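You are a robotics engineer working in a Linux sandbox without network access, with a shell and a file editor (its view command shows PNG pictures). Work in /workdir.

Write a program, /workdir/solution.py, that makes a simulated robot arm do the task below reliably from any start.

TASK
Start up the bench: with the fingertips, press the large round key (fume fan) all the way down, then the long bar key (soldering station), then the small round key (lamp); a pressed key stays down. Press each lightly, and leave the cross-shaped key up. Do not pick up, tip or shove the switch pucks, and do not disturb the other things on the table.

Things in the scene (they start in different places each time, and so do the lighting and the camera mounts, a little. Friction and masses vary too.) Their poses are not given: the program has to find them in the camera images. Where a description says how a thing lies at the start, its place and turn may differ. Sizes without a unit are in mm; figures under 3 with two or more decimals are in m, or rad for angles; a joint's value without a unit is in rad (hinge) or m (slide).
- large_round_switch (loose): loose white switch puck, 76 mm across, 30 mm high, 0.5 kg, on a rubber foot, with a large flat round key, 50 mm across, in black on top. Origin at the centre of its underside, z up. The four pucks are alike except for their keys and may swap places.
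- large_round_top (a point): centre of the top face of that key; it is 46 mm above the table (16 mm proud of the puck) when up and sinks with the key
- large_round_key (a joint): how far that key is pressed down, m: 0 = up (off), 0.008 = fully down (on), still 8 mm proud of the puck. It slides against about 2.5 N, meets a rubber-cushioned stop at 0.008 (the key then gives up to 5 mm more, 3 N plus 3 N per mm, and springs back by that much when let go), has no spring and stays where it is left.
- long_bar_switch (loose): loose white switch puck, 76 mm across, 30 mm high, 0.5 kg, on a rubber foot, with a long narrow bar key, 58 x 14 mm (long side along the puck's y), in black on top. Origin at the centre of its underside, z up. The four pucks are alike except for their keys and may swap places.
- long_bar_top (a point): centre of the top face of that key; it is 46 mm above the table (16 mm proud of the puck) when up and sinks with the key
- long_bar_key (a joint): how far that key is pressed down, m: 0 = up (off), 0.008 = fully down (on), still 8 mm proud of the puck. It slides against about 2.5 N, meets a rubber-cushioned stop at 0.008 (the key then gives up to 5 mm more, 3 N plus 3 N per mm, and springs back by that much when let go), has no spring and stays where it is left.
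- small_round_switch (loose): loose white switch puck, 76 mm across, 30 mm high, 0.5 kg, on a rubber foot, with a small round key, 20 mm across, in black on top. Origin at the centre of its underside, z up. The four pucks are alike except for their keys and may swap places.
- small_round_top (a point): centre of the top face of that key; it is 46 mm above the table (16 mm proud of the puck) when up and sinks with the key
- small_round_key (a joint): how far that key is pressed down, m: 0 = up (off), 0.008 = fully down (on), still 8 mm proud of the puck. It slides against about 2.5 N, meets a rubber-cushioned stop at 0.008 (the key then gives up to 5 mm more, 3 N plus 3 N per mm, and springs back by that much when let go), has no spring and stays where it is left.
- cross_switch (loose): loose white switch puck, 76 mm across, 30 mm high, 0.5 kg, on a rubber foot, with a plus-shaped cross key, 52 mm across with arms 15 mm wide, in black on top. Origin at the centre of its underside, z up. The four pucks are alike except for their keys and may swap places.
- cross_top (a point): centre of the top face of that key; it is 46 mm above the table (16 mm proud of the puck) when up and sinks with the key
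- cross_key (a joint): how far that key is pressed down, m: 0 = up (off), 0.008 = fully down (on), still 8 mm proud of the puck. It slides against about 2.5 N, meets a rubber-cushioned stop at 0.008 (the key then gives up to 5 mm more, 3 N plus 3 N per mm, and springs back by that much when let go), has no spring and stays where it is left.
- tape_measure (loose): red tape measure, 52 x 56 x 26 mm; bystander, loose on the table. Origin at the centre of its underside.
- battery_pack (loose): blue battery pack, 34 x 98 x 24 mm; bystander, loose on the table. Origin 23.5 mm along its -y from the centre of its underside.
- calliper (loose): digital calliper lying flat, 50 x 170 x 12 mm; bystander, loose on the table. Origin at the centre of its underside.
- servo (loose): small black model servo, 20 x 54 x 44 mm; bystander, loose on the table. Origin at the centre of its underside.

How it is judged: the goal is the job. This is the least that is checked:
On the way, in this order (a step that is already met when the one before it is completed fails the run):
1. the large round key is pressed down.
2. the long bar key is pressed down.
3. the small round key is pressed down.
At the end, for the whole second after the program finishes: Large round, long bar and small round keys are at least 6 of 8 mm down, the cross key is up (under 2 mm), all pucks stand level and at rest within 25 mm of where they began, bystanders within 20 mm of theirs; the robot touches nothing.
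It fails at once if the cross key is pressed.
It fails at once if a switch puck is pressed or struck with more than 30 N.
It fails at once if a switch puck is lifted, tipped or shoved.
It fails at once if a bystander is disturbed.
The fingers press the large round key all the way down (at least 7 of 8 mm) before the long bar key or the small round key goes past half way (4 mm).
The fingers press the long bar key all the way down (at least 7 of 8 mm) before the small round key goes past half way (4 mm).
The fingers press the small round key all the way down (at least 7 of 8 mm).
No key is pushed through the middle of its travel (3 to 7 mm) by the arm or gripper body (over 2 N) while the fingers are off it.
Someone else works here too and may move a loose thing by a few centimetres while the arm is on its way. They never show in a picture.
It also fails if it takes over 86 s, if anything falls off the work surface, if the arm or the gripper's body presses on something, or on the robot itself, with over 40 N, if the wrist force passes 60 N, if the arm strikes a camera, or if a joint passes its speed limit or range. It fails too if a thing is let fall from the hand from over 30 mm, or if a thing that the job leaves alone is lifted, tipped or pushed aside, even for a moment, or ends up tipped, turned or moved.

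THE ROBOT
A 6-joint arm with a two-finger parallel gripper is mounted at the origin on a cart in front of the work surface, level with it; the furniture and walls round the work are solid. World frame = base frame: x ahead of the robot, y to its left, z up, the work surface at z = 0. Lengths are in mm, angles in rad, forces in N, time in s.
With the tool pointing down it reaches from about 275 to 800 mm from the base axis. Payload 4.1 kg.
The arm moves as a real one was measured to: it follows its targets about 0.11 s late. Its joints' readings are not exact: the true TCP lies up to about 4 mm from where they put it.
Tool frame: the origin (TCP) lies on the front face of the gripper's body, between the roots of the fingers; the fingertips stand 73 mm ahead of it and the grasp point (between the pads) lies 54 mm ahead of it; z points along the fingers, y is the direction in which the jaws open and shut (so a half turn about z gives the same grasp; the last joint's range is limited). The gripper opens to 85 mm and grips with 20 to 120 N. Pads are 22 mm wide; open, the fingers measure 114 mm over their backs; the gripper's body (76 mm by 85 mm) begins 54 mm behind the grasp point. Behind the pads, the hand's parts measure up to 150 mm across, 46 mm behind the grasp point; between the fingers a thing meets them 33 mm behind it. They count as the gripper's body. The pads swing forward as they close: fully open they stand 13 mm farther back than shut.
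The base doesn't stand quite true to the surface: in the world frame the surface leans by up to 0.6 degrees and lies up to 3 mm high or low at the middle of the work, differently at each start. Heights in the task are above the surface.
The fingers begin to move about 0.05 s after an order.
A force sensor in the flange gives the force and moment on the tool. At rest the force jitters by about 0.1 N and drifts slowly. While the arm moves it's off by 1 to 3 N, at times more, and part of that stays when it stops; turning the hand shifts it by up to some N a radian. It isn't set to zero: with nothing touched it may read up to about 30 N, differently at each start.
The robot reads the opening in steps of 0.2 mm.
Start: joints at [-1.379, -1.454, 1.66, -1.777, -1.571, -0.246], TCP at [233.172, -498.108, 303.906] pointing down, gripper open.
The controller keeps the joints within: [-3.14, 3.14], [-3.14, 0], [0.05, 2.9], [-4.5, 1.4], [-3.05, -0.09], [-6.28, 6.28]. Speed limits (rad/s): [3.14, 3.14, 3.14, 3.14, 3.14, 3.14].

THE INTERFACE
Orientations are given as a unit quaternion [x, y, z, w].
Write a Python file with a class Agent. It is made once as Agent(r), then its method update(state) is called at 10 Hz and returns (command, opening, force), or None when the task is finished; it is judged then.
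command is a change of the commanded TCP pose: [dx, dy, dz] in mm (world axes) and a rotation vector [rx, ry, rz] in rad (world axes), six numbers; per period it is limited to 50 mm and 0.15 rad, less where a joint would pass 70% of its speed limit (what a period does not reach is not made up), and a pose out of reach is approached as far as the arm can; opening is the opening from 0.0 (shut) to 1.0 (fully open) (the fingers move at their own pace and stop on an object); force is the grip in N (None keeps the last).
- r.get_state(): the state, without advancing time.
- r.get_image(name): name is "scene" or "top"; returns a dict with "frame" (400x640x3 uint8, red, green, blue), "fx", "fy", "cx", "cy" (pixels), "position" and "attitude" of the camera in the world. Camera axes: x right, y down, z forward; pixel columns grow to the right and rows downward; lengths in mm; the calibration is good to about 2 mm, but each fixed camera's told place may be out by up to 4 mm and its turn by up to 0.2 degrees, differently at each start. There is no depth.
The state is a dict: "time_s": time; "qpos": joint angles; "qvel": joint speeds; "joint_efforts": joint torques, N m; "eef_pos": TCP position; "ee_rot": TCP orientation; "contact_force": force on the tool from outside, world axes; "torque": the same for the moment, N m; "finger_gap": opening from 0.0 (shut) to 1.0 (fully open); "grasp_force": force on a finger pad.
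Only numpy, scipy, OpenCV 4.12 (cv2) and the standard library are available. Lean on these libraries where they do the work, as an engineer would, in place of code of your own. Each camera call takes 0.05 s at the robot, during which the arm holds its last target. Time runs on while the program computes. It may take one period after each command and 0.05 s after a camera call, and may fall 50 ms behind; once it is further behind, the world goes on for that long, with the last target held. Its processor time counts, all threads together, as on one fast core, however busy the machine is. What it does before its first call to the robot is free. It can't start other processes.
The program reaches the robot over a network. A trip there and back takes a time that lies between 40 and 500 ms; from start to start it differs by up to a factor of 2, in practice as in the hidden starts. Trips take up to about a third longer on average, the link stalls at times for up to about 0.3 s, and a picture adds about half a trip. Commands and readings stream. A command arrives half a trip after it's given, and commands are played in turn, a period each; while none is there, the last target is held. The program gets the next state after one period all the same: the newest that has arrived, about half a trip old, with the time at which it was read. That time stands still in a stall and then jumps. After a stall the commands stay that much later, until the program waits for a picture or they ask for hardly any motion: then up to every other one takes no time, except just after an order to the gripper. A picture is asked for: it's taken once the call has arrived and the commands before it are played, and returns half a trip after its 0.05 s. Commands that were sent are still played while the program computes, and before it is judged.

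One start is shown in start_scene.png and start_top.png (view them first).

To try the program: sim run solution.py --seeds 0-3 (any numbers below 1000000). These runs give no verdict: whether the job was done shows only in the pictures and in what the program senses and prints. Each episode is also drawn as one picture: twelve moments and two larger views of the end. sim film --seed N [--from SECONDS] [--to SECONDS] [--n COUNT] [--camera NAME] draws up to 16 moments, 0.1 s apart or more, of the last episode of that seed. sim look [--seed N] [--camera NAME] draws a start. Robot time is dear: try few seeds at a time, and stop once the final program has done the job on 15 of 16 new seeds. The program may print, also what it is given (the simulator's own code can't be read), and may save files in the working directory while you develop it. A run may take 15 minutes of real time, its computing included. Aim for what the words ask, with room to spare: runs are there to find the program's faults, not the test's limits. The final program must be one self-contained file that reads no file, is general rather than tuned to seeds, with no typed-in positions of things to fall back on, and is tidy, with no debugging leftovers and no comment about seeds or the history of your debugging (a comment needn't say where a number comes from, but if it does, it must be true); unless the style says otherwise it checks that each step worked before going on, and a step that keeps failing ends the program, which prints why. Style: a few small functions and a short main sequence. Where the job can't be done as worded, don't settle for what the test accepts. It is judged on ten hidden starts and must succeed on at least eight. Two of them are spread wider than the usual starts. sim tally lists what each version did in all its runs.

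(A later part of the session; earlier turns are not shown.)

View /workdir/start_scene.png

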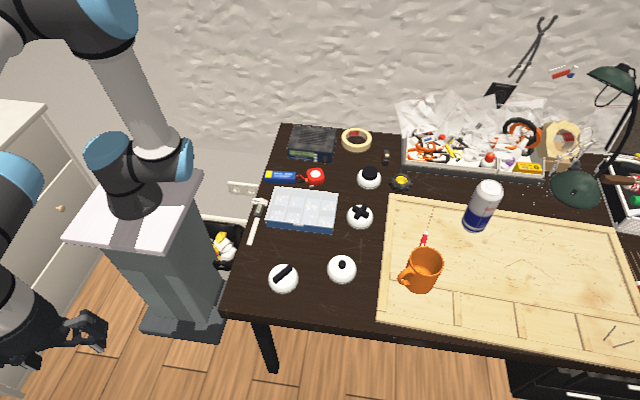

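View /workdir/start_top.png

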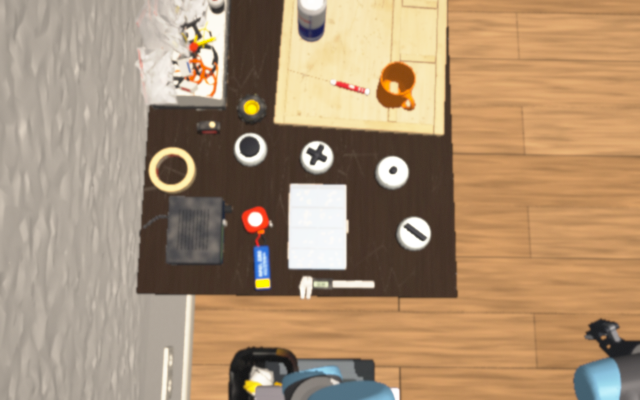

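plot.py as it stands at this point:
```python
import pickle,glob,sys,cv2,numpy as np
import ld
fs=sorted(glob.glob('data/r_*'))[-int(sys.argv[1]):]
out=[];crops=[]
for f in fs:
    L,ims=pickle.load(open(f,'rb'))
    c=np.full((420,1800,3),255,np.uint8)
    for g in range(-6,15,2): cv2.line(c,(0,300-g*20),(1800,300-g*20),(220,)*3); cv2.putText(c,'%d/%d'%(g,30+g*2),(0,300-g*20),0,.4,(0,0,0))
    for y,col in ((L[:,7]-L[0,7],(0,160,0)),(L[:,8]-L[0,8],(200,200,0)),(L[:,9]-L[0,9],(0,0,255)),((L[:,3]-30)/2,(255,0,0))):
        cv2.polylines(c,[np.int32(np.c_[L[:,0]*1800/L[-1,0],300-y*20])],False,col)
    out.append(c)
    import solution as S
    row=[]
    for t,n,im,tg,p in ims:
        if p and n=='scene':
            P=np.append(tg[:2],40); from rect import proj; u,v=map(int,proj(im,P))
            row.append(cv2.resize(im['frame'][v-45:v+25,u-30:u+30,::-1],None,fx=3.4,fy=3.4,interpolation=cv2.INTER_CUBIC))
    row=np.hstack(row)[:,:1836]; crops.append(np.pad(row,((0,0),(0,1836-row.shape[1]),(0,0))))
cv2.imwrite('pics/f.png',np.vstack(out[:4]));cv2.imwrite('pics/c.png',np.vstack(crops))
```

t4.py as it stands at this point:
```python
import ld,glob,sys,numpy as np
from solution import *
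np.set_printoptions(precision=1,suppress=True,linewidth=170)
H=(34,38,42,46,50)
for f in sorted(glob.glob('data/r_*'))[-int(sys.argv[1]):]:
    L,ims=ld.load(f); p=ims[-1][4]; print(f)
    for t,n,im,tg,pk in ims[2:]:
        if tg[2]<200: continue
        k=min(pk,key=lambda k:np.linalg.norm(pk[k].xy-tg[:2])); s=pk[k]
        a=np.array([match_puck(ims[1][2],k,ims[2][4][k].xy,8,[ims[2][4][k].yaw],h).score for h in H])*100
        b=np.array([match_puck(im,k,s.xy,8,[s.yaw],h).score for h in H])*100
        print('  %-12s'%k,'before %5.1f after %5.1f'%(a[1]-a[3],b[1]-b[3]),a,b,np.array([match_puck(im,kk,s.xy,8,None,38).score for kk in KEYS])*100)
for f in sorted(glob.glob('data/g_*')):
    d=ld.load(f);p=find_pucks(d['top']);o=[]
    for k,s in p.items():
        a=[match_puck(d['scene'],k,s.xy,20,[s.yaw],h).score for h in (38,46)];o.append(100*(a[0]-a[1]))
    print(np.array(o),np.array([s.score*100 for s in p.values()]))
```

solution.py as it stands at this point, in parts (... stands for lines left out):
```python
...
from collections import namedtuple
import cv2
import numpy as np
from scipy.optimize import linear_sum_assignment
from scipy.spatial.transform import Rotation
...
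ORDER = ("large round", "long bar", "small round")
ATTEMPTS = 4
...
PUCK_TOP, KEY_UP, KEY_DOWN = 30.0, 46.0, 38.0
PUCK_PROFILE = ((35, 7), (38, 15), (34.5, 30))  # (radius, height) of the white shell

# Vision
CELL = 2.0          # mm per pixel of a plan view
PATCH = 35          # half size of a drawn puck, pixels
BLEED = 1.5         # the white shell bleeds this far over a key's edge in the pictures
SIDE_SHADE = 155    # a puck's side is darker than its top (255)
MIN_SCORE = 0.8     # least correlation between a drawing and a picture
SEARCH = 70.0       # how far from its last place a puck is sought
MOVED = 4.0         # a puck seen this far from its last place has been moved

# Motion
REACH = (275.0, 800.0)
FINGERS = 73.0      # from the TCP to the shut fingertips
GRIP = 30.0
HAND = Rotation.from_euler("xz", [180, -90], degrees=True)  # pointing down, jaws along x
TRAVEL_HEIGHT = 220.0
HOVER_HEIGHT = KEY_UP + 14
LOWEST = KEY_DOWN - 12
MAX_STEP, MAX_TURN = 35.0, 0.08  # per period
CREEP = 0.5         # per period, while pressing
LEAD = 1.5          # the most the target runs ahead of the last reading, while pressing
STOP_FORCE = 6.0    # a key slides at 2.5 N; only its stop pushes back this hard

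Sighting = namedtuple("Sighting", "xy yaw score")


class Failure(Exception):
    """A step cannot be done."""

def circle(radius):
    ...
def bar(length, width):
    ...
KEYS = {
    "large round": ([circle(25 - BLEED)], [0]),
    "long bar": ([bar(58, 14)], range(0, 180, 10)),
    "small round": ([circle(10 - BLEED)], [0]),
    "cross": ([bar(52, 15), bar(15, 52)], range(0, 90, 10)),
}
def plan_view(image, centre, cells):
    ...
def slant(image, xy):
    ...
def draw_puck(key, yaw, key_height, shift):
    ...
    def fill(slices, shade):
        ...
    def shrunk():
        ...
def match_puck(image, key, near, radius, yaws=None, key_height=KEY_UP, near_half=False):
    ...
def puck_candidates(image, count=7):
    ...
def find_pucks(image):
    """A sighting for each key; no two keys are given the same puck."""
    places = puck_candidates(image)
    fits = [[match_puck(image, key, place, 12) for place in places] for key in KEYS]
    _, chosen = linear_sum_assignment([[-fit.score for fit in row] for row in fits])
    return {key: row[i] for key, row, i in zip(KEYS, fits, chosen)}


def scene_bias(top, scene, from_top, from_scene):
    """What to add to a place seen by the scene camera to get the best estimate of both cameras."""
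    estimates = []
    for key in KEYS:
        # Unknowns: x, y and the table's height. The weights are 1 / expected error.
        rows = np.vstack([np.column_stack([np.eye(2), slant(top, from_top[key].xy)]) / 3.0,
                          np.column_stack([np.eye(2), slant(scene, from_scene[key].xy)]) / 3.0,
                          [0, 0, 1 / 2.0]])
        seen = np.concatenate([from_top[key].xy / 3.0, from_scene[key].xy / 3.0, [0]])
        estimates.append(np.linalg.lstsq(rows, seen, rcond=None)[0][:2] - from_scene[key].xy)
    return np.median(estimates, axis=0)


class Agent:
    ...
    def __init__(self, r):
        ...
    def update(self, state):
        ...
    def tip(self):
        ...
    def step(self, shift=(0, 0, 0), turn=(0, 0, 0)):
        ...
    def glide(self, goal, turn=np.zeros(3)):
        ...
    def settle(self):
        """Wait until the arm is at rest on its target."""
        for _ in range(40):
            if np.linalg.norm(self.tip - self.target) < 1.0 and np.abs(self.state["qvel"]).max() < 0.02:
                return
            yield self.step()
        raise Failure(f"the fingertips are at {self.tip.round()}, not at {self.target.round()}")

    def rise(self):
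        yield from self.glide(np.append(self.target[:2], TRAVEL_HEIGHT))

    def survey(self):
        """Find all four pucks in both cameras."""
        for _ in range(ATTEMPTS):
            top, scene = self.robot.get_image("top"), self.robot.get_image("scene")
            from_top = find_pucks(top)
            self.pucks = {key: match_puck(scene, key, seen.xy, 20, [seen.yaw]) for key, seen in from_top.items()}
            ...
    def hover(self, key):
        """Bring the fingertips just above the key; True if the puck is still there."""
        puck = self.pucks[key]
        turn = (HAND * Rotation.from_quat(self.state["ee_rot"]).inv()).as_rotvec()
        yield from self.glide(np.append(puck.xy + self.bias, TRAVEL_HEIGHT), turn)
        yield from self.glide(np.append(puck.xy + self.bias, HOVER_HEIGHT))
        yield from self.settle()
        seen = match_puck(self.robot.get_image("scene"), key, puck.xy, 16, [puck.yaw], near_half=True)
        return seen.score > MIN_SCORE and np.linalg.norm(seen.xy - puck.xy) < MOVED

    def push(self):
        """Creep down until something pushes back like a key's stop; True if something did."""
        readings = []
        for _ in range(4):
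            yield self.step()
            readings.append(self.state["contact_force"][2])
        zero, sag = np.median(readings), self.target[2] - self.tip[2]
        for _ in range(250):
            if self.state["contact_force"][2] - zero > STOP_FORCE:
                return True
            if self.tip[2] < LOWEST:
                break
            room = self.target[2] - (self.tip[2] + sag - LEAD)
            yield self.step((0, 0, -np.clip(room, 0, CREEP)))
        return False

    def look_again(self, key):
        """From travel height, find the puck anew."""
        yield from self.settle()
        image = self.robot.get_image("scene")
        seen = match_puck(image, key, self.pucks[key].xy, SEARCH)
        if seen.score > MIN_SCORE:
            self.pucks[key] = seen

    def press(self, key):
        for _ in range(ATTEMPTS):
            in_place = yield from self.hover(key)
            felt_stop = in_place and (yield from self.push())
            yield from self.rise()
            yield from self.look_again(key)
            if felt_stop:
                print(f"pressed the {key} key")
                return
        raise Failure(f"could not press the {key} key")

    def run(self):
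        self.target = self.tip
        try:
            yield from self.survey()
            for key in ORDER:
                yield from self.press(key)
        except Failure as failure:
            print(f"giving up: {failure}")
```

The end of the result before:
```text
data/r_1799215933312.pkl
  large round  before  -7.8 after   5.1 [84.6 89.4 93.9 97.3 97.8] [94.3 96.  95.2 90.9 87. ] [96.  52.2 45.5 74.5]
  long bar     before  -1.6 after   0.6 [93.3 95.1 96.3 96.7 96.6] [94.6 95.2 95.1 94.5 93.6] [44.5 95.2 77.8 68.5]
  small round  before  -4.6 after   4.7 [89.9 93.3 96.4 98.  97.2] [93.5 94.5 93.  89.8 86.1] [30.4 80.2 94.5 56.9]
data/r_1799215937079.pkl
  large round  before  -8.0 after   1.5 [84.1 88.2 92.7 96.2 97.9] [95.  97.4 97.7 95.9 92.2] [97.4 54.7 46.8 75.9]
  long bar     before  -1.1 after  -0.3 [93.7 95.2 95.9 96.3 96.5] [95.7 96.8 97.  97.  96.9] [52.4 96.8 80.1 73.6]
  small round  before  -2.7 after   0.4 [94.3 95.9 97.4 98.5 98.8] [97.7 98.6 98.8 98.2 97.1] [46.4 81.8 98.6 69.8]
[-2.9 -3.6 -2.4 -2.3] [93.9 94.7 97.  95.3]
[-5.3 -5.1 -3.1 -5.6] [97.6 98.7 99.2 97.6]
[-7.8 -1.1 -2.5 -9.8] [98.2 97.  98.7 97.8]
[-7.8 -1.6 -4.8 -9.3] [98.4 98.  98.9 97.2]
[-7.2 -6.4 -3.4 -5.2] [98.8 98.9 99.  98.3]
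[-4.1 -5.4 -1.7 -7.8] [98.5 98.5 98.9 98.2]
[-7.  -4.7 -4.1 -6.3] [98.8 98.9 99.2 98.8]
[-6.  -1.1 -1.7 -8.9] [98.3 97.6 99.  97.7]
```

```bash
cd /workdir; python3 - <<'E'
s=open('solution.py').read()
def rep(a,b):
    global s
    assert a in s,a
    s=s.replace(a,b)
rep('''MIN_SCORE = 0.8     # least correlation between a drawing and a picture
SEARCH = 70.0       # how far from its last place a puck is sought
MOVED = 4.0         # a puck seen this far from its last place has been moved
''','''MIN_SCORE = 0.7     # least correlation between a drawing and a picture
UP_MARGIN = 0.025   # a key looks up if it correlates this much better drawn up than drawn down
SEARCH = 80.0       # how far from its last place a puck is sought
MOVED = 7.0         # a puck seen this far from its last place has been moved
''')
rep('''CREEP = 0.5         # per period, while pressing
LEAD = 1.5          # the most the target runs ahead of the last reading, while pressing
STOP_FORCE = 6.0    # a key slides at 2.5 N; only its stop pushes back this hard
''','''
# Pressing. Readings come late, so the target may only lead the last one by so much.
CREEP = 0.6         # per period
FREE_LEAD, CONTACT_LEAD = 4.0, 1.5
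TOUCH_FORCE = 1.5
STOP_FORCE = 6.0    # a key slides at 2.5 N; only its stop pushes back this hard
''')
rep('''def scene_bias(top, scene, from_top, from_scene):''','''def refind_puck(image, key, last):
    """Where the puck is now, or None if it cannot be made out or told from the others."""
    height = (KEY_UP + KEY_DOWN) / 2
    seen = match_puck(image, key, last.xy, SEARCH, key_height=height)
    if seen.score < MIN_SCORE:
        return None
    if has_moved(last, seen):
        rivals = [match_puck(image, other, seen.xy, 8, key_height=height) for other in KEYS if other != key]
        if max(rival.score for rival in rivals) > seen.score:
            return None
    return seen


def has_moved(last, seen):
    return np.linalg.norm(seen.xy - last.xy) > MOVED


def looks_up(image, key, puck):
    up, down = (match_puck(image, key, puck.xy, 8, [puck.yaw], height).score for height in (KEY_UP, KEY_DOWN))
    return up > down + UP_MARGIN


def scene_bias(top, scene, from_top, from_scene):''')
rep('''        seen = match_puck(self.robot.get_image("scene"), key, puck.xy, 16, [puck.yaw], near_half=True)
        return seen.score > MIN_SCORE and np.linalg.norm(seen.xy - puck.xy) < MOVED
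''','''        seen = match_puck(self.robot.get_image("scene"), key, puck.xy, 30, [puck.yaw], near_half=True)
        return seen.score > MIN_SCORE and not has_moved(puck, seen)
''')
a=s.index('        zero, sag'); b=s.index('    def run(')
s=s[:a]+'''        zero, offset = np.median(readings), self.target[2] - self.tip[2]
        firm_readings = 0
        for _ in range(250):
            force, height = self.state["contact_force"][2] - zero, self.tip[2]
            firm_readings = firm_readings + 1 if force > STOP_FORCE else 0
            if firm_readings == 3:
                return True
            if height < LOWEST:
                break
            lead = FREE_LEAD if force < TOUCH_FORCE and height > KEY_DOWN else CONTACT_LEAD
            room = 0.0 if firm_readings else self.target[2] - (height + offset - lead)
            yield self.step((0, 0, -np.clip(room, 0, CREEP)))
        return False

    def press(self, key):
        """Press one key, then check from above that its puck stayed put and the key is down."""
        for _ in range(ATTEMPTS):
            last = self.pucks[key]
            in_place = yield from self.hover(key)
            felt_stop = in_place and (yield from self.push())
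            yield from self.glide(np.append(self.target[:2], TRAVEL_HEIGHT))
            yield from self.settle()
            image = self.robot.get_image("scene")
            seen = refind_puck(image, key, last)
            self.pucks[key] = seen or last
            if seen is None:
                trouble = "its puck cannot be seen"
            elif has_moved(last, seen) or not in_place:
                trouble = "its puck was not where it was last seen"
            elif not felt_stop:
                trouble = "its stop was not felt"
            elif looks_up(image, key, seen):
                trouble = "it still looks up"
            else:
                print(f"pressed the {key} key")
                return
            print(f"{key} key: {trouble}")
        raise Failure(f"could not press the {key} key: {trouble}")

'''+s[b:]
rep('''    def rise(self):
        yield from self.glide(np.append(self.target[:2], TRAVEL_HEIGHT))

''','')
open('solution.py','w').write(s)
E
cat solution.py wrap.txt > dev.py; sim run dev.py --seeds 2-7; python3 plot.py 6; python3 t4.py 6 | head -32
```

View /workdir/pics/f.png

View /workdir/pics/c.png

```text
seed 2: ran (47.04 s, 1.51 s of it while the program computed)
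  peaks (forces smoothed over 0.04 s; joint_speed as a share of its limit): {'wrist_N': 8.91, 'joint_speed': 0.29}
  printed:
       match large round 20  [ 589.3 -104. ] [-4.  -1.3] 0 0.874
       match long bar 20  [682.  96.] [-6.  0.] 40 0.954
       match small round 20  [643.3 228. ] [-5.3  0. ] 0 0.971
       match cross 20  [ 534.7 -194.7] [-3.3 -2. ] 70 0.924
       match large round 30 half [ 589.3 -104.7] [ 0.  -0.7] 0 0.957
       push t 6.7-15.4 z 31.4 f 7.4 True
       match large round 80.0  [ 589.3 -104. ] [0. 0.] 0 0.882
    pressed the large round key
       match long bar 30 half [682.   95.3] [ 0.  -0.7] 40 0.92
       push t 20.7-29.4 z 32.8 f 6.8 True
       match long bar 80.0  [682.  96.] [0. 0.] 40 0.935
    pressed the long bar key
       match small round 30 half [643.3 226. ] [ 0. -2.] 0 0.915
       push t 34.4-43.1 z 33.7 f 6.9 True
       match small round 80.0  [643.3 228. ] [0. 0.] 0 0.962
    pressed the small round key
       data/r_1799216175396.pkl bias [2.31481749 0.26142353]
seed 3: ran (64.99 s, 1.23 s of it while the program computed)
  peaks (forces smoothed over 0.04 s; joint_speed as a share of its limit): {'wrist_N': 9.4, 'joint_speed': 0.28}
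  printed:
       match large round 20  [ 554.  -250.7] [ 1.3 -1.3] 0 0.95
       match long bar 20  [ 673.3 -116.7] [ 0.7 -2. ] 30 0.981
       match small round 20  [662.  160.7] [ 0.7 -3.3] 0 0.985
       match cross 20  [ 550. -120.] [ 1.3 -2. ] 0 0.969
       match large round 30 half [ 554. -252.] [ 0.  -1.3] 0 0.925
       push t 6.6-16.9 z 29.6 f 6.3 True
       match large round 80.0  [ 554.7 -251.3] [ 0.7 -0.7] 0 0.901
    large round key: it still looks up
       match large round 30 half [ 554. -252.] [-0.7 -0.7] 0 0.925
       push t 21.6-31.3 z 29.5 f 7.2 True
       match large round 80.0  [ 554.7 -251.3] [0. 0.] 0 0.901
    large round key: it still looks up
       match large round 30 half [ 554. -252.] [-0.7 -0.7] 0 0.925
       push t 36.0-45.9 z 29.4 f 8.0 True
       match large round 80.0  [ 554.7 -251.3] [0. 0.] 0 0.901
    large round key: it still looks up
       match large round 30 half [ 554. -252.] [-0.7 -0.7] 0 0.925
       push t 50.7-60.7 z 29.5 f 8.0 True
       match large round 80.0  [ 554.7 -251.3] [0. 0.] 0 0.902
    large round key: it still looks up
    giving up: could not press the large round key: it still looks up
       data/r_1799216194158.pkl bias [-0.46697238  1.09193783]
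seed 4: ran (44.69 s, 1.31 s of it while the program computed)
  peaks (forces smoothed over 0.04 s; joint_speed as a share of its limit): {'wrist_N': 9.73, 'joint_speed': 0.3}
  printed:
       match large round 20  [ 446.7 -220. ] [ 1.3 -1.3] 0 0.964
       match long bar 20  [671.3 -22. ] [1.3 0. ] 150 0.984
       match small round 20  [648.7 135.3] [0. 0.] 0 0.984
       match cross 20  [ 646.7 -188.7] [ 2.7 -0.7] 10 0.968
       match large round 30 half [ 447.3 -220.7] [ 0.7 -0.7] 0 0.963
       push t 6.0-13.5 z 37.7 f 7.0 True
       match large round 80.0  [ 446.7 -220. ] [0. 0.] 0 0.938
    pressed the large round key
       match long bar 30 half [671.3 -23.3] [ 0.  -1.3] 150 0.928
       push t 19.3-27.6 z 35.4 f 7.5 True
       match long bar 80.0  [671.3 -22.7] [ 0.  -0.7] 150 0.892
    pressed the long bar key
       match small round 30 half [649.3 133.3] [ 0.7 -2. ] 0 0.921
       push t 33.0-40.6 z 34.6 f 7.8 True
       match small round 80.0  [648.7 135.3] [0. 0.] 0 0.869
    pressed the small round key
       data/r_1799216178983.pkl bias [-0.67340617  0.19822901]
seed 5: ran (48.32 s, 1.24 s of it while the program computed)
  peaks (forces smoothed over 0.04 s; joint_speed as a share of its limit): {'wrist_N': 9.68, 'joint_speed': 0.28}
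  printed:
       match large round 20  [660.7 211.3] [ 1.3 -0.7] 0 0.972
       match long bar 20  [ 666.  -132.7] [ 4. -4.] 20 0.979
       match small round 20  [ 444.7 -170.7] [ 4. -4.] 0 0.981
       match cross 20  [661.3 -26. ] [ 3.3 -3.3] 40 0.975
       match large round 30 half [661.3 212. ] [0.7 0.7] 0 0.94
       push t 7.8-16.0 z 33.2 f 7.4 True
       match large round 80.0  [660.7 211.3] [0. 0.] 0 0.92
    pressed the large round key
       match long bar 30 half [ 666.  -132.7] [0. 0.] 20 0.973
       push t 21.8-30.2 z 30.5 f 6.5 True
       match long bar 80.0  [ 666.  -133.3] [ 0.  -0.7] 20 0.971
    pressed the long bar key
       match small round 30 half [ 444.7 -171.3] [ 0.  -0.7] 0 0.944
       push t 35.7-44.5 z 30.7 f 8.0 True
       match small round 80.0  [ 444.7 -171.3] [ 0.  -0.7] 0 0.98
    pressed the small round key
       data/r_1799216176284.pkl bias [-1.72561384  2.04513173]
seed 6: ran (48.62 s, 1.1 s of it while the program computed)
  peaks (forces smoothed over 0.04 s; joint_speed as a share of its limit): {'wrist_N': 9.26, 'joint_speed': 0.28}
  printed:
       match large round 20  [680.7  84.7] [0. 2.] 0 0.974
       match long bar 20  [ 658.  -230.7] [0. 2.] 170 0.976
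       match small round 20  [620.7 200.7] [0. 2.] 0 0.975
       match cross 20  [ 558.  -143.3] [0.  2.7] 10 0.976
       match large round 30 half [680.7  84.7] [0. 0.] 0 0.948
       push t 7.1-15.4 z 34.3 f 6.9 True
       match large round 80.0  [680.7  84.7] [0. 0.] 0 0.966
    pressed the large round key
       match long bar 30 half [ 658.  -231.3] [ 0.  -0.7] 170 0.961
       push t 21.3-30.0 z 33.6 f 7.6 True
       match long bar 80.0  [ 658.  -231.3] [ 0.  -0.7] 170 0.975
    pressed the long bar key
       match small round 30 half [620.7 198.7] [ 0. -2.] 0 0.94
       push t 36.3-44.7 z 35.0 f 7.6 True
       match small round 80.0  [620.7 200.7] [0. 0.] 0 0.959
    pressed the small round key
       data/r_1799216249251.pkl bias [-0.03062276 -1.16059966]
seed 7: ran (55.8 s, 1.27 s of it while the program computed)
  peaks (forces smoothed over 0.04 s; joint_speed as a share of its limit): {'wrist_N': 8.28, 'joint_speed': 0.27}
  printed:
       match large round 20  [678.   86.7] [-4.  0.] 0 0.974
       match long bar 20  [ 554. -196.] [-2.7 -2. ] 80 0.974
       match small round 20  [ 431.3 -222.7] [-2. -2.] 0 0.986
       match cross 20  [664.7 216.7] [-3.3  1.3] 70 0.965
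       match large round 30 half [678.7  86. ] [ 0.7 -0.7] 0 0.919
       push t 8.1-17.4 z 35.1 f 6.3 True
       match large round 80.0  [678.7  86. ] [ 0.7 -0.7] 0 0.944
    large round key: it still looks up
       match large round 30 half [678.7  86. ] [0. 0.] 0 0.914
       push t 22.0-29.0 z 34.9 f 6.9 True
       match large round 80.0  [678.7  86. ] [0. 0.] 0 0.943
    large round key: it still looks up
       match large round 30 half [678.7  86. ] [0. 0.] 0 0.914
       push t 33.7-40.5 z 35.1 f 7.2 True
       match large round 80.0  [678.7  86. ] [0. 0.] 0 0.943
    large round key: it still looks up
       match large round 30 half [678.7  86. ] [0. 0.] 0 0.914
       push t 45.0-51.7 z 34.7 f 8.5 True
       match large round 80.0  [678.7  86. ] [0. 0.] 0 0.943
    large round key: it still looks up
    giving up: could not press the large round key: it still looks up
       data/r_1799216254879.pkl bias [1.47315001 0.47139492]
seed 2 drawn, picture: /workdir/pics/film_16_2.png
seed 3 drawn, picture: /workdir/pics/film_16_3.png
seed 4 drawn, picture: /workdir/pics/film_16_4.png
seed 5 drawn, picture: /workdir/pics/film_16_5.png
seed 6 drawn, picture: /workdir/pics/film_16_6.png
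seed 7 drawn, picture: /workdir/pics/film_16_7.png
6 run
data/r_1799216175396.pkl
  large round  before  -3.0 after   7.6 [82.1 84.5 86.7 87.5 87.2] [90.3 90.5 88.2 83.  80.1] [90.5 64.5 61.6 76.7]
  long bar     before  -3.4 after   6.7 [88.2 92.  94.4 95.4 94. ] [94.9 95.9 93.5 89.2 83.8] [46.5 95.9 78.3 70.8]
  small round  before  -2.4 after   4.4 [92.8 94.8 96.5 97.2 96. ] [97.2 97.7 96.2 93.4 90.1] [35.6 82.3 97.7 61.1]
data/r_1799216176284.pkl
  large round  before  -4.1 after  -0.7 [85.4 93.1 96.6 97.2 97.3] [85.  90.7 92.  91.4 91.2] [90.7 55.4 46.4 75.2]
  long bar     before  -5.5 after   4.1 [87.8 92.5 96.2 97.9 97.1] [96.4 98.  97.1 93.9 89.4] [50.7 98.  78.2 77.3]
  small round  before  -1.7 after   1.7 [94.7 96.4 97.7 98.1 97.8] [97.8 98.4 98.  96.8 95.1] [43.1 81.4 98.4 66.8]
data/r_1799216178983.pkl
  large round  before  -7.4 after   1.9 [84.9 89.1 93.2 96.5 98.1] [91.  93.2 93.8 91.3 86.7] [93.2 51.7 40.5 72. ]
  long bar     before  -6.3 after   7.3 [86.8 92.2 96.5 98.5 97.5] [89.1 90.9 89.2 83.6 75.9] [44.7 90.9 67.4 68.3]
  small round  before  -3.4 after   4.7 [92.3 95.  97.2 98.4 97.9] [87.2 88.2 86.9 83.4 79.2] [38.1 74.6 88.2 61.2]
data/r_1799216194158.pkl
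  large round  before  -5.4 after  -2.5 [86.7 89.8 92.8 95.2 96.2] [85.4 88.2 90.1 90.7 89.5] [88.2 48.5 37.9 67.2]
  large round  before  -5.4 after  -2.5 [86.7 89.8 92.8 95.2 96.2] [85.3 88.2 90.1 90.8 89.6] [88.2 48.3 37.8 67.2]
  large round  before  -5.4 after  -2.5 [86.7 89.8 92.8 95.2 96.2] [85.2 88.2 90.1 90.7 89.5] [88.2 48.4 37.9 67.3]
  large round  before  -5.4 after  -2.5 [86.7 89.8 92.8 95.2 96.2] [85.4 88.3 90.2 90.8 89.6] [88.3 48.5 37.8 67.3]
data/r_1799216249251.pkl
  large round  before  -7.1 after   0.5 [83.3 90.3 95.7 97.4 97.8] [90.7 95.4 96.6 94.9 94.2] [95.4 53.4 44.6 75.1]
  long bar     before  -4.7 after   0.1 [88.9 92.9 96.  97.6 97.6] [94.5 96.9 97.5 96.9 94.5] [53.6 96.9 75.9 79.2]
  small round  before  -4.1 after   2.2 [90.4 93.4 96.2 97.5 97. ] [94.3 96.  95.9 93.9 91. ] [44.8 78.8 96.  68.8]
data/r_1799216254879.pkl
  large round  before  -5.9 after  -3.0 [84.3 91.5 96.4 97.4 97.7] [84.9 91.5 94.4 94.5 94.4] [91.5 55.7 47.6 73.9]
  large round  before  -5.9 after  -3.0 [84.3 91.5 96.4 97.4 97.7] [84.7 91.3 94.3 94.3 94.2] [91.3 56.2 47.8 73.5]
  large round  before  -5.9 after  -3.0 [84.3 91.5 96.4 97.4 97.7] [84.7 91.3 94.3 94.3 94.3] [91.3 56.2 47.9 73.5]
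  large round  before  -5.9 after  -3.0 [84.3 91.5 96.4 97.4 97.7] [84.7 91.3 94.3 94.3 94.3] [91.3 56.4 48.  73.6]
[-2.9 -3.6 -2.4 -2.3] [93.9 94.7 97.  95.3]
[-5.3 -5.1 -3.1 -5.6] [97.6 98.7 99.2 97.6]
[-7.8 -1.1 -2.5 -9.8] [98.2 97.  98.7 97.8]
[-7.8 -1.6 -4.8 -9.3] [98.4 98.  98.9 97.2]
[-7.2 -6.4 -3.4 -5.2] [98.8 98.9 99.  98.3]
[-4.1 -5.4 -1.7 -7.8] [98.5 98.5 98.9 98.2]
```

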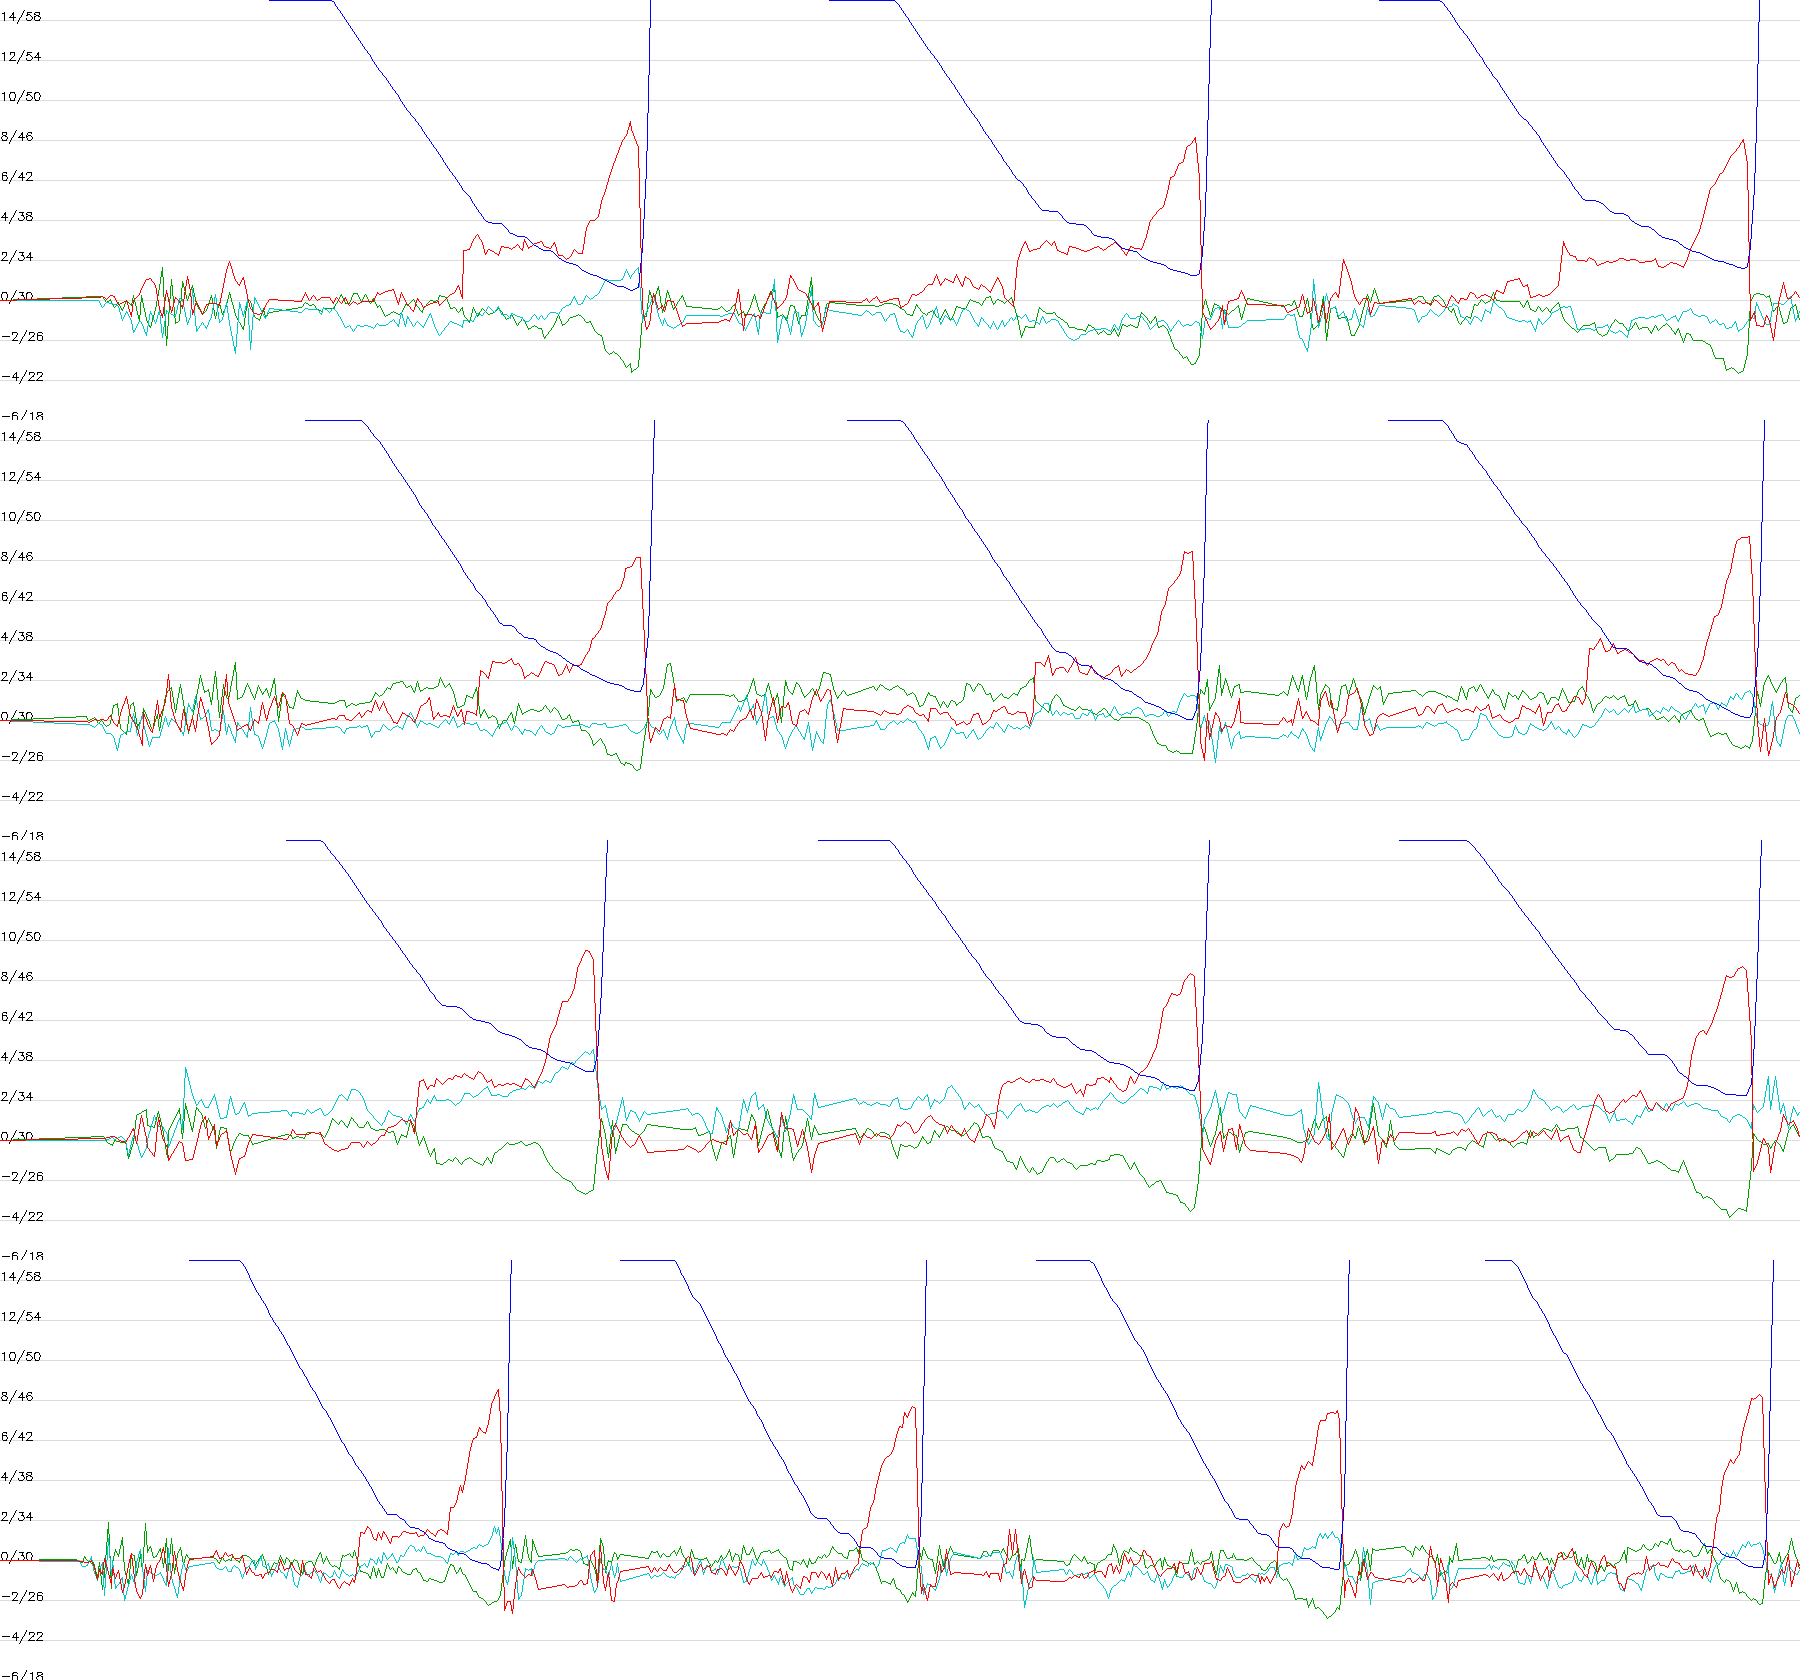

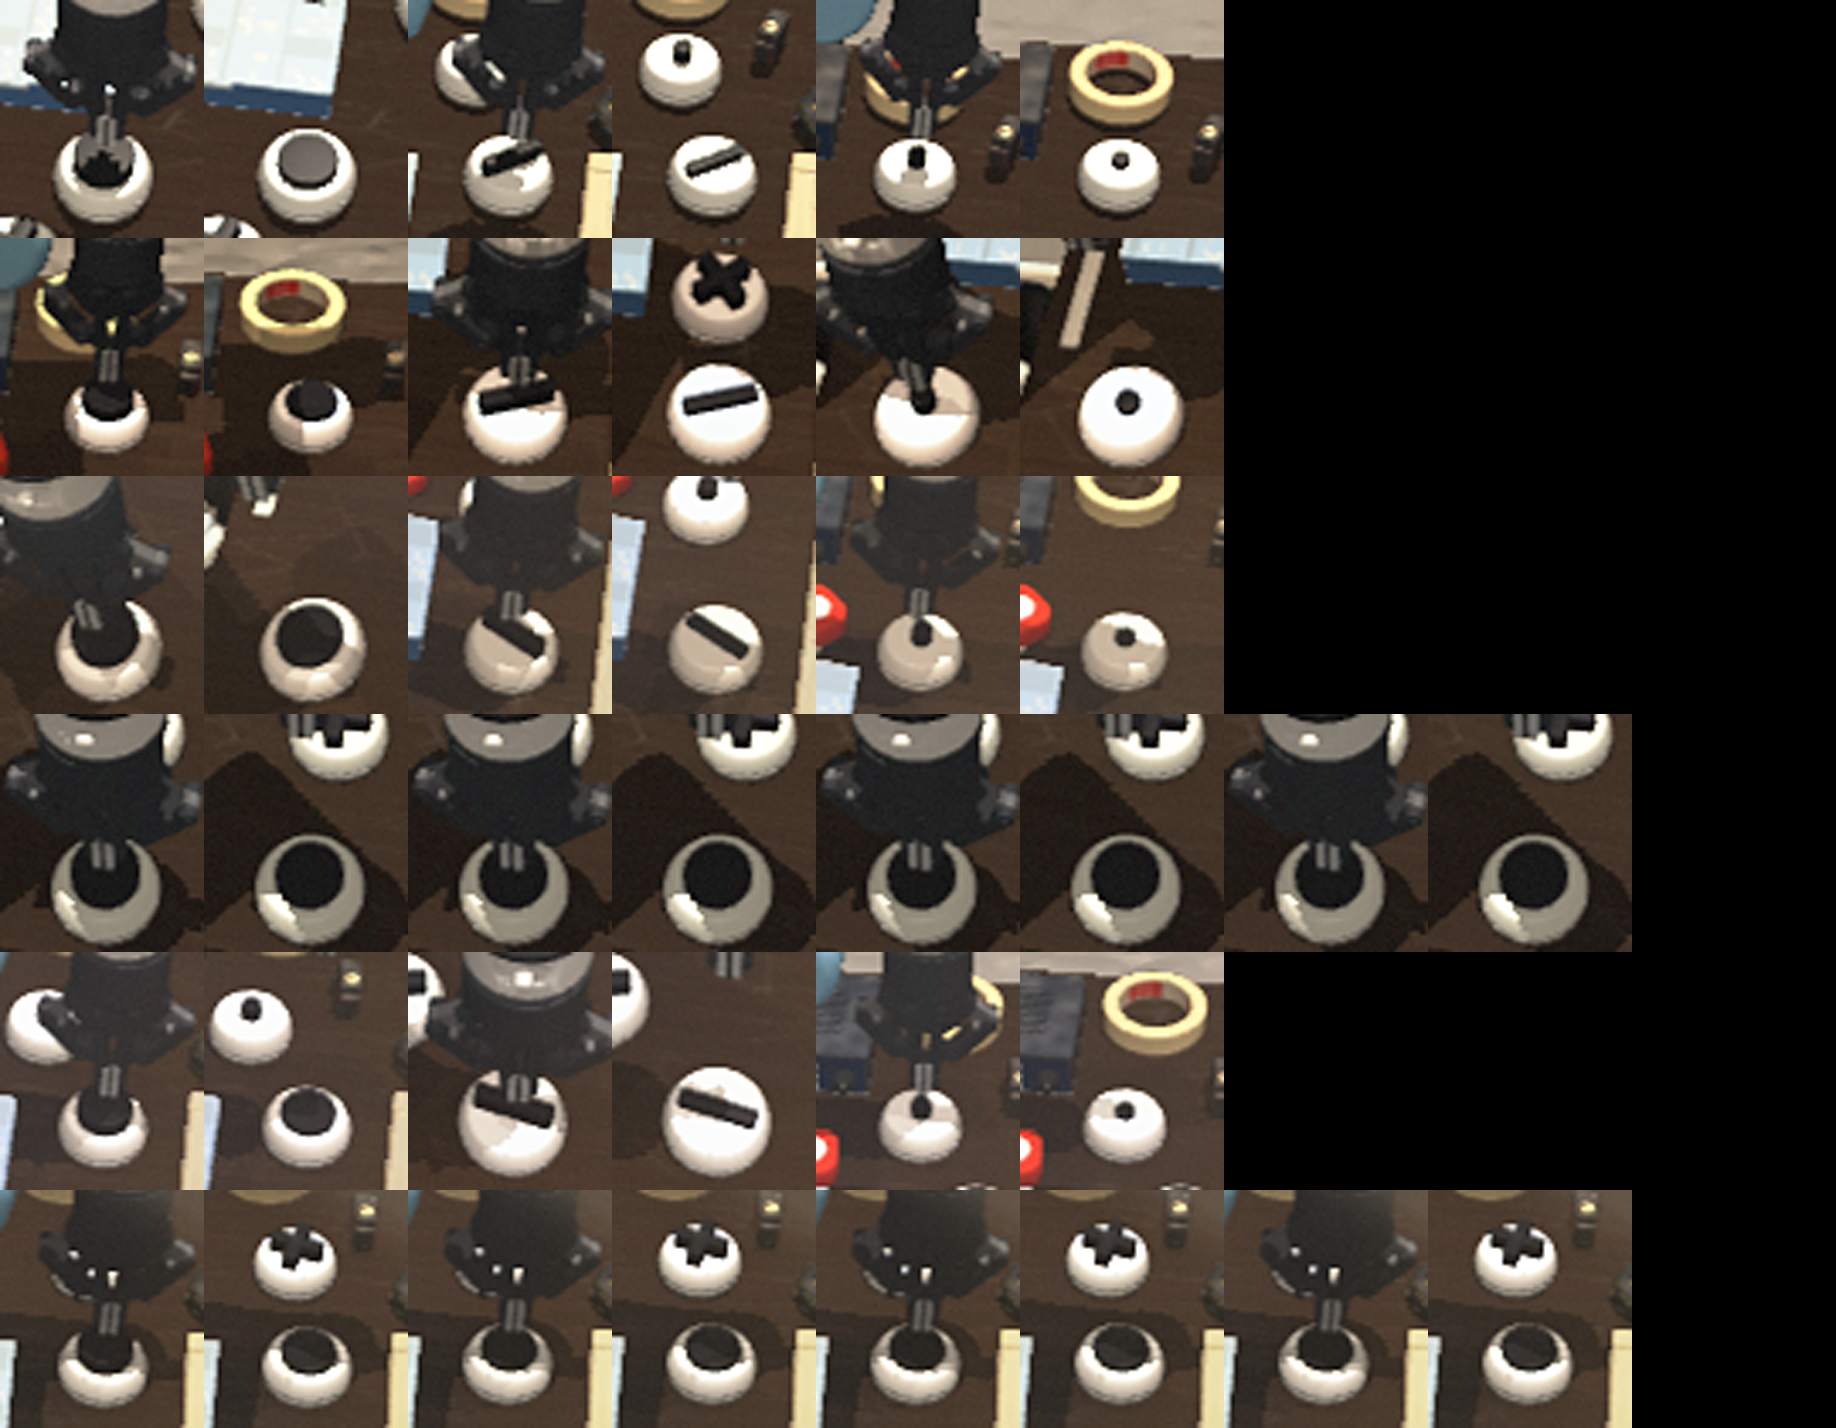

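```bash
cd /workdir; python3 - <<'E'
s=open('solution.py').read()
def rep(a,b):
    global s
    assert a in s,a
    s=s.replace(a,b)
rep('''UP_MARGIN = 0.025   # a key looks up if it correlates this much better drawn up than drawn down
''','')
a=s.index('def looks_up');b=s.index('def scene_bias');s=s[:a]+s[b:]
rep("LOWEST = KEY_DOWN - 12","LOWEST = KEY_DOWN - 15")
rep('''only its stop pushes back this hard
''','''only its stop pushes back this hard
MIN_GIVE = 0.8      # even a key that is already down gives this much; a puck's shell does not
''')
a=s.index('    def push(');b=s.index('    def run(')
s=s[:a]+'''    def push(self):
        """Creep down to a firm stop; how far the thing gave from the first touch (0 if no stop)."""
        readings = []
        for _ in range(4):
            yield self.step()
            readings.append(self.state["contact_force"][2])
        zero, offset = np.median(readings), self.target[2] - self.tip[2]
        firm_readings, touched_at = 0, None
        for _ in range(250):
            force, height = self.state["contact_force"][2] - zero, self.tip[2]
            touched_at = (touched_at or height) if force > TOUCH_FORCE else None
            firm_readings = firm_readings + 1 if force > STOP_FORCE else 0
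            if firm_readings == 3:
                return touched_at - height
            if height < LOWEST:
                break
            lead = FREE_LEAD if touched_at is None and height > KEY_DOWN else CONTACT_LEAD
            room = 0.0 if firm_readings else self.target[2] - (height + offset - lead)
            yield self.step((0, 0, -np.clip(room, 0, CREEP)))
        return 0.0

    def press(self, key):
        """Press one key down to its stop, then check from above that its puck stayed put."""
        for _ in range(ATTEMPTS):
            last = self.pucks[key]
            in_place = yield from self.hover(key)
            give = (yield from self.push()) if in_place else 0.0
            yield from self.glide(np.append(self.target[:2], TRAVEL_HEIGHT))
            yield from self.settle()
            seen = refind_puck(self.robot.get_image("scene"), key, last)
            self.pucks[key] = seen or last
            if seen is None:
                trouble = "its puck cannot be seen"
            elif has_moved(last, seen) or not in_place:
                trouble = "its puck was not where it was last seen"
            elif give < MIN_GIVE:
                trouble = "its cushioned stop was not felt"
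            else:
                print(f"{key} key: pressed to its stop, {give:.1f} mm from the first touch")
                return
            print(f"{key} key: {trouble}")
        raise Failure(f"could not press the {key} key: {trouble}")

'''+s[b:]
open('solution.py','w').write(s)
E
cat solution.py wrap.txt > dev.py; cat dev.py - > fault.py <<'E'
_B = Agent
class Agent(_B):
    n = 0
    def survey(s):
        yield from super().survey()
        for k, d in (("large round", (-30, 25)), ("long bar", (20, -35))):
            s.pucks[k] = s.pucks[k]._replace(xy=s.pucks[k].xy + d)
    def hover(s, key):
        v = yield from super().hover(key)
        if key == "small round" and s.n == 0:
            s.n = 1
            yield from s.glide(s.target + (25, 0, 0)); yield from s.settle()
        return v
E
sim run fault.py --seeds 3; sim run fault.py --seeds 7;  python3 plot.py 2
```

View /workdir/pics/f.png

```text
seed 3: ran (83.79 s, 1.62 s of it while the program computed)
  peaks (forces smoothed over 0.04 s; joint_speed as a share of its limit): {'wrist_N': 17.45, 'joint_speed': 0.3}
  printed:
       match large round 20  [ 554.  -250.7] [ 1.3 -1.3] 0 0.95
       match long bar 20  [ 673.3 -116.7] [ 0.7 -2. ] 30 0.981
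       match small round 20  [662.  160.7] [ 0.7 -3.3] 0 0.985
       match cross 20  [ 550. -120.] [ 1.3 -2. ] 0 0.969
       match large round 30 half [ 554.7 -250.3] [ 30.7 -24.7] 0 0.949
       match large round 80.0  [ 554.  -250.3] [ 30.  -24.7] 0 0.858
    large round key: its puck was not where it was last seen
       match large round 30 half [ 554.  -252.3] [ 0. -2.] 0 0.919
       push t 12.2-22.8 z 29.8 f 7.4 9.33815671215038
       match large round 80.0  [ 554.7 -251.7] [ 0.7 -1.3] 0 0.899
    large round key: pressed to its stop, 9.3 mm from the first touch
       match long bar 30 half [ 672.7 -121. ] [-20.7  30.7] 30 0.803
       match long bar 80.0  [ 673.3 -115.7] [-20.  36.] 30 0.819
    long bar key: its puck was not where it was last seen
       match long bar 30 half [ 672.7 -118.3] [-0.7 -2.7] 30 0.918
       push t 34.1-44.6 z 31.2 f 6.7 9.290663750114135
       match long bar 80.0  [ 673.3 -117.7] [ 0. -2.] 30 0.916
    long bar key: pressed to its stop, 9.3 mm from the first touch
       match small round 30 half [662. 158.] [ 0.  -2.7] 0 0.912
       push t 52.5-63.8 z 25.2 f 12.1 0.20275835459806046
       match small round 80.0  [662.  161.3] [0.  0.7] 0 0.842
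    small round key: its cushioned stop was not felt
       match small round 30 half [662. 158.] [ 0.  -3.3] 0 0.912
       push t 68.8-79.5 z 31.2 f 8.1 9.989010706709152
       match small round 80.0  [662. 160.] [ 0.  -1.3] 0 0.881
    small round key: pressed to its stop, 10.0 mm from the first touch
       data/r_1799216474734.pkl bias [-0.46697238  1.09193783]
seed 3 drawn, picture: /workdir/pics/film_17_3.png
1 run
seed 7: ran (79.66 s, 1.82 s of it while the program computed)
  peaks (forces smoothed over 0.04 s; joint_speed as a share of its limit): {'wrist_N': 28.64, 'joint_speed': 0.28}
  printed:
       match large round 20  [678.   86.7] [-4.  0.] 0 0.974
       match long bar 20  [ 554. -196.] [-2.7 -2. ] 80 0.974
       match small round 20  [ 431.3 -222.7] [-2. -2.] 0 0.986
       match cross 20  [664.7 216.7] [-3.3  1.3] 70 0.965
       match large round 30 half [678.7  87. ] [ 30.7 -24.7] 0 0.978
       match large round 80.0  [678.  87.] [ 30.  -24.7] 0 0.96
    large round key: its puck was not where it was last seen
       match large round 30 half [678.7  86.3] [ 0.7 -0.7] 0 0.917
       push t 13.6-22.8 z 34.8 f 7.1 3.803502439462946
       match large round 80.0  [678.7  86.3] [ 0.7 -0.7] 0 0.944
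    large round key: pressed to its stop, 3.8 mm from the first touch
       match long bar 30 half [ 555.3 -202.3] [-18.7  28.7] 80 0.754
       match long bar 80.0  [ 554. -197.] [-20.  34.] 80 0.914
    long bar key: its puck was not where it was last seen
       match long bar 30 half [ 554.7 -197.7] [ 0.7 -0.7] 80 0.825
       push t 34.4-44.0 z 32.4 f 7.0 9.398492355511465
       match long bar 80.0  [ 554. -197.] [0. 0.] 80 0.895
    long bar key: pressed to its stop, 9.4 mm from the first touch
       match small round 30 half [ 432.  -226.7] [ 0.7 -4. ] 0 0.834
       push t 51.1-61.6 z 25.5 f 17.4 0.2105509326064947
       match small round 80.0  [ 430.7 -222.7] [-0.7  0. ] 0 0.853
    small round key: its cushioned stop was not felt
       match small round 30 half [ 432.  -226.7] [ 1.3 -4. ] 0 0.831
       push t 66.3-75.5 z 32.1 f 8.1 9.562958415252623
       match small round 80.0  [ 431.3 -223.3] [ 0.7 -0.7] 0 0.894
    small round key: pressed to its stop, 9.6 mm from the first touch
       data/r_1799216590951.pkl bias [1.47315001 0.47139492]
seed 7 drawn, picture: /workdir/pics/film_18_7.png
1 run
```

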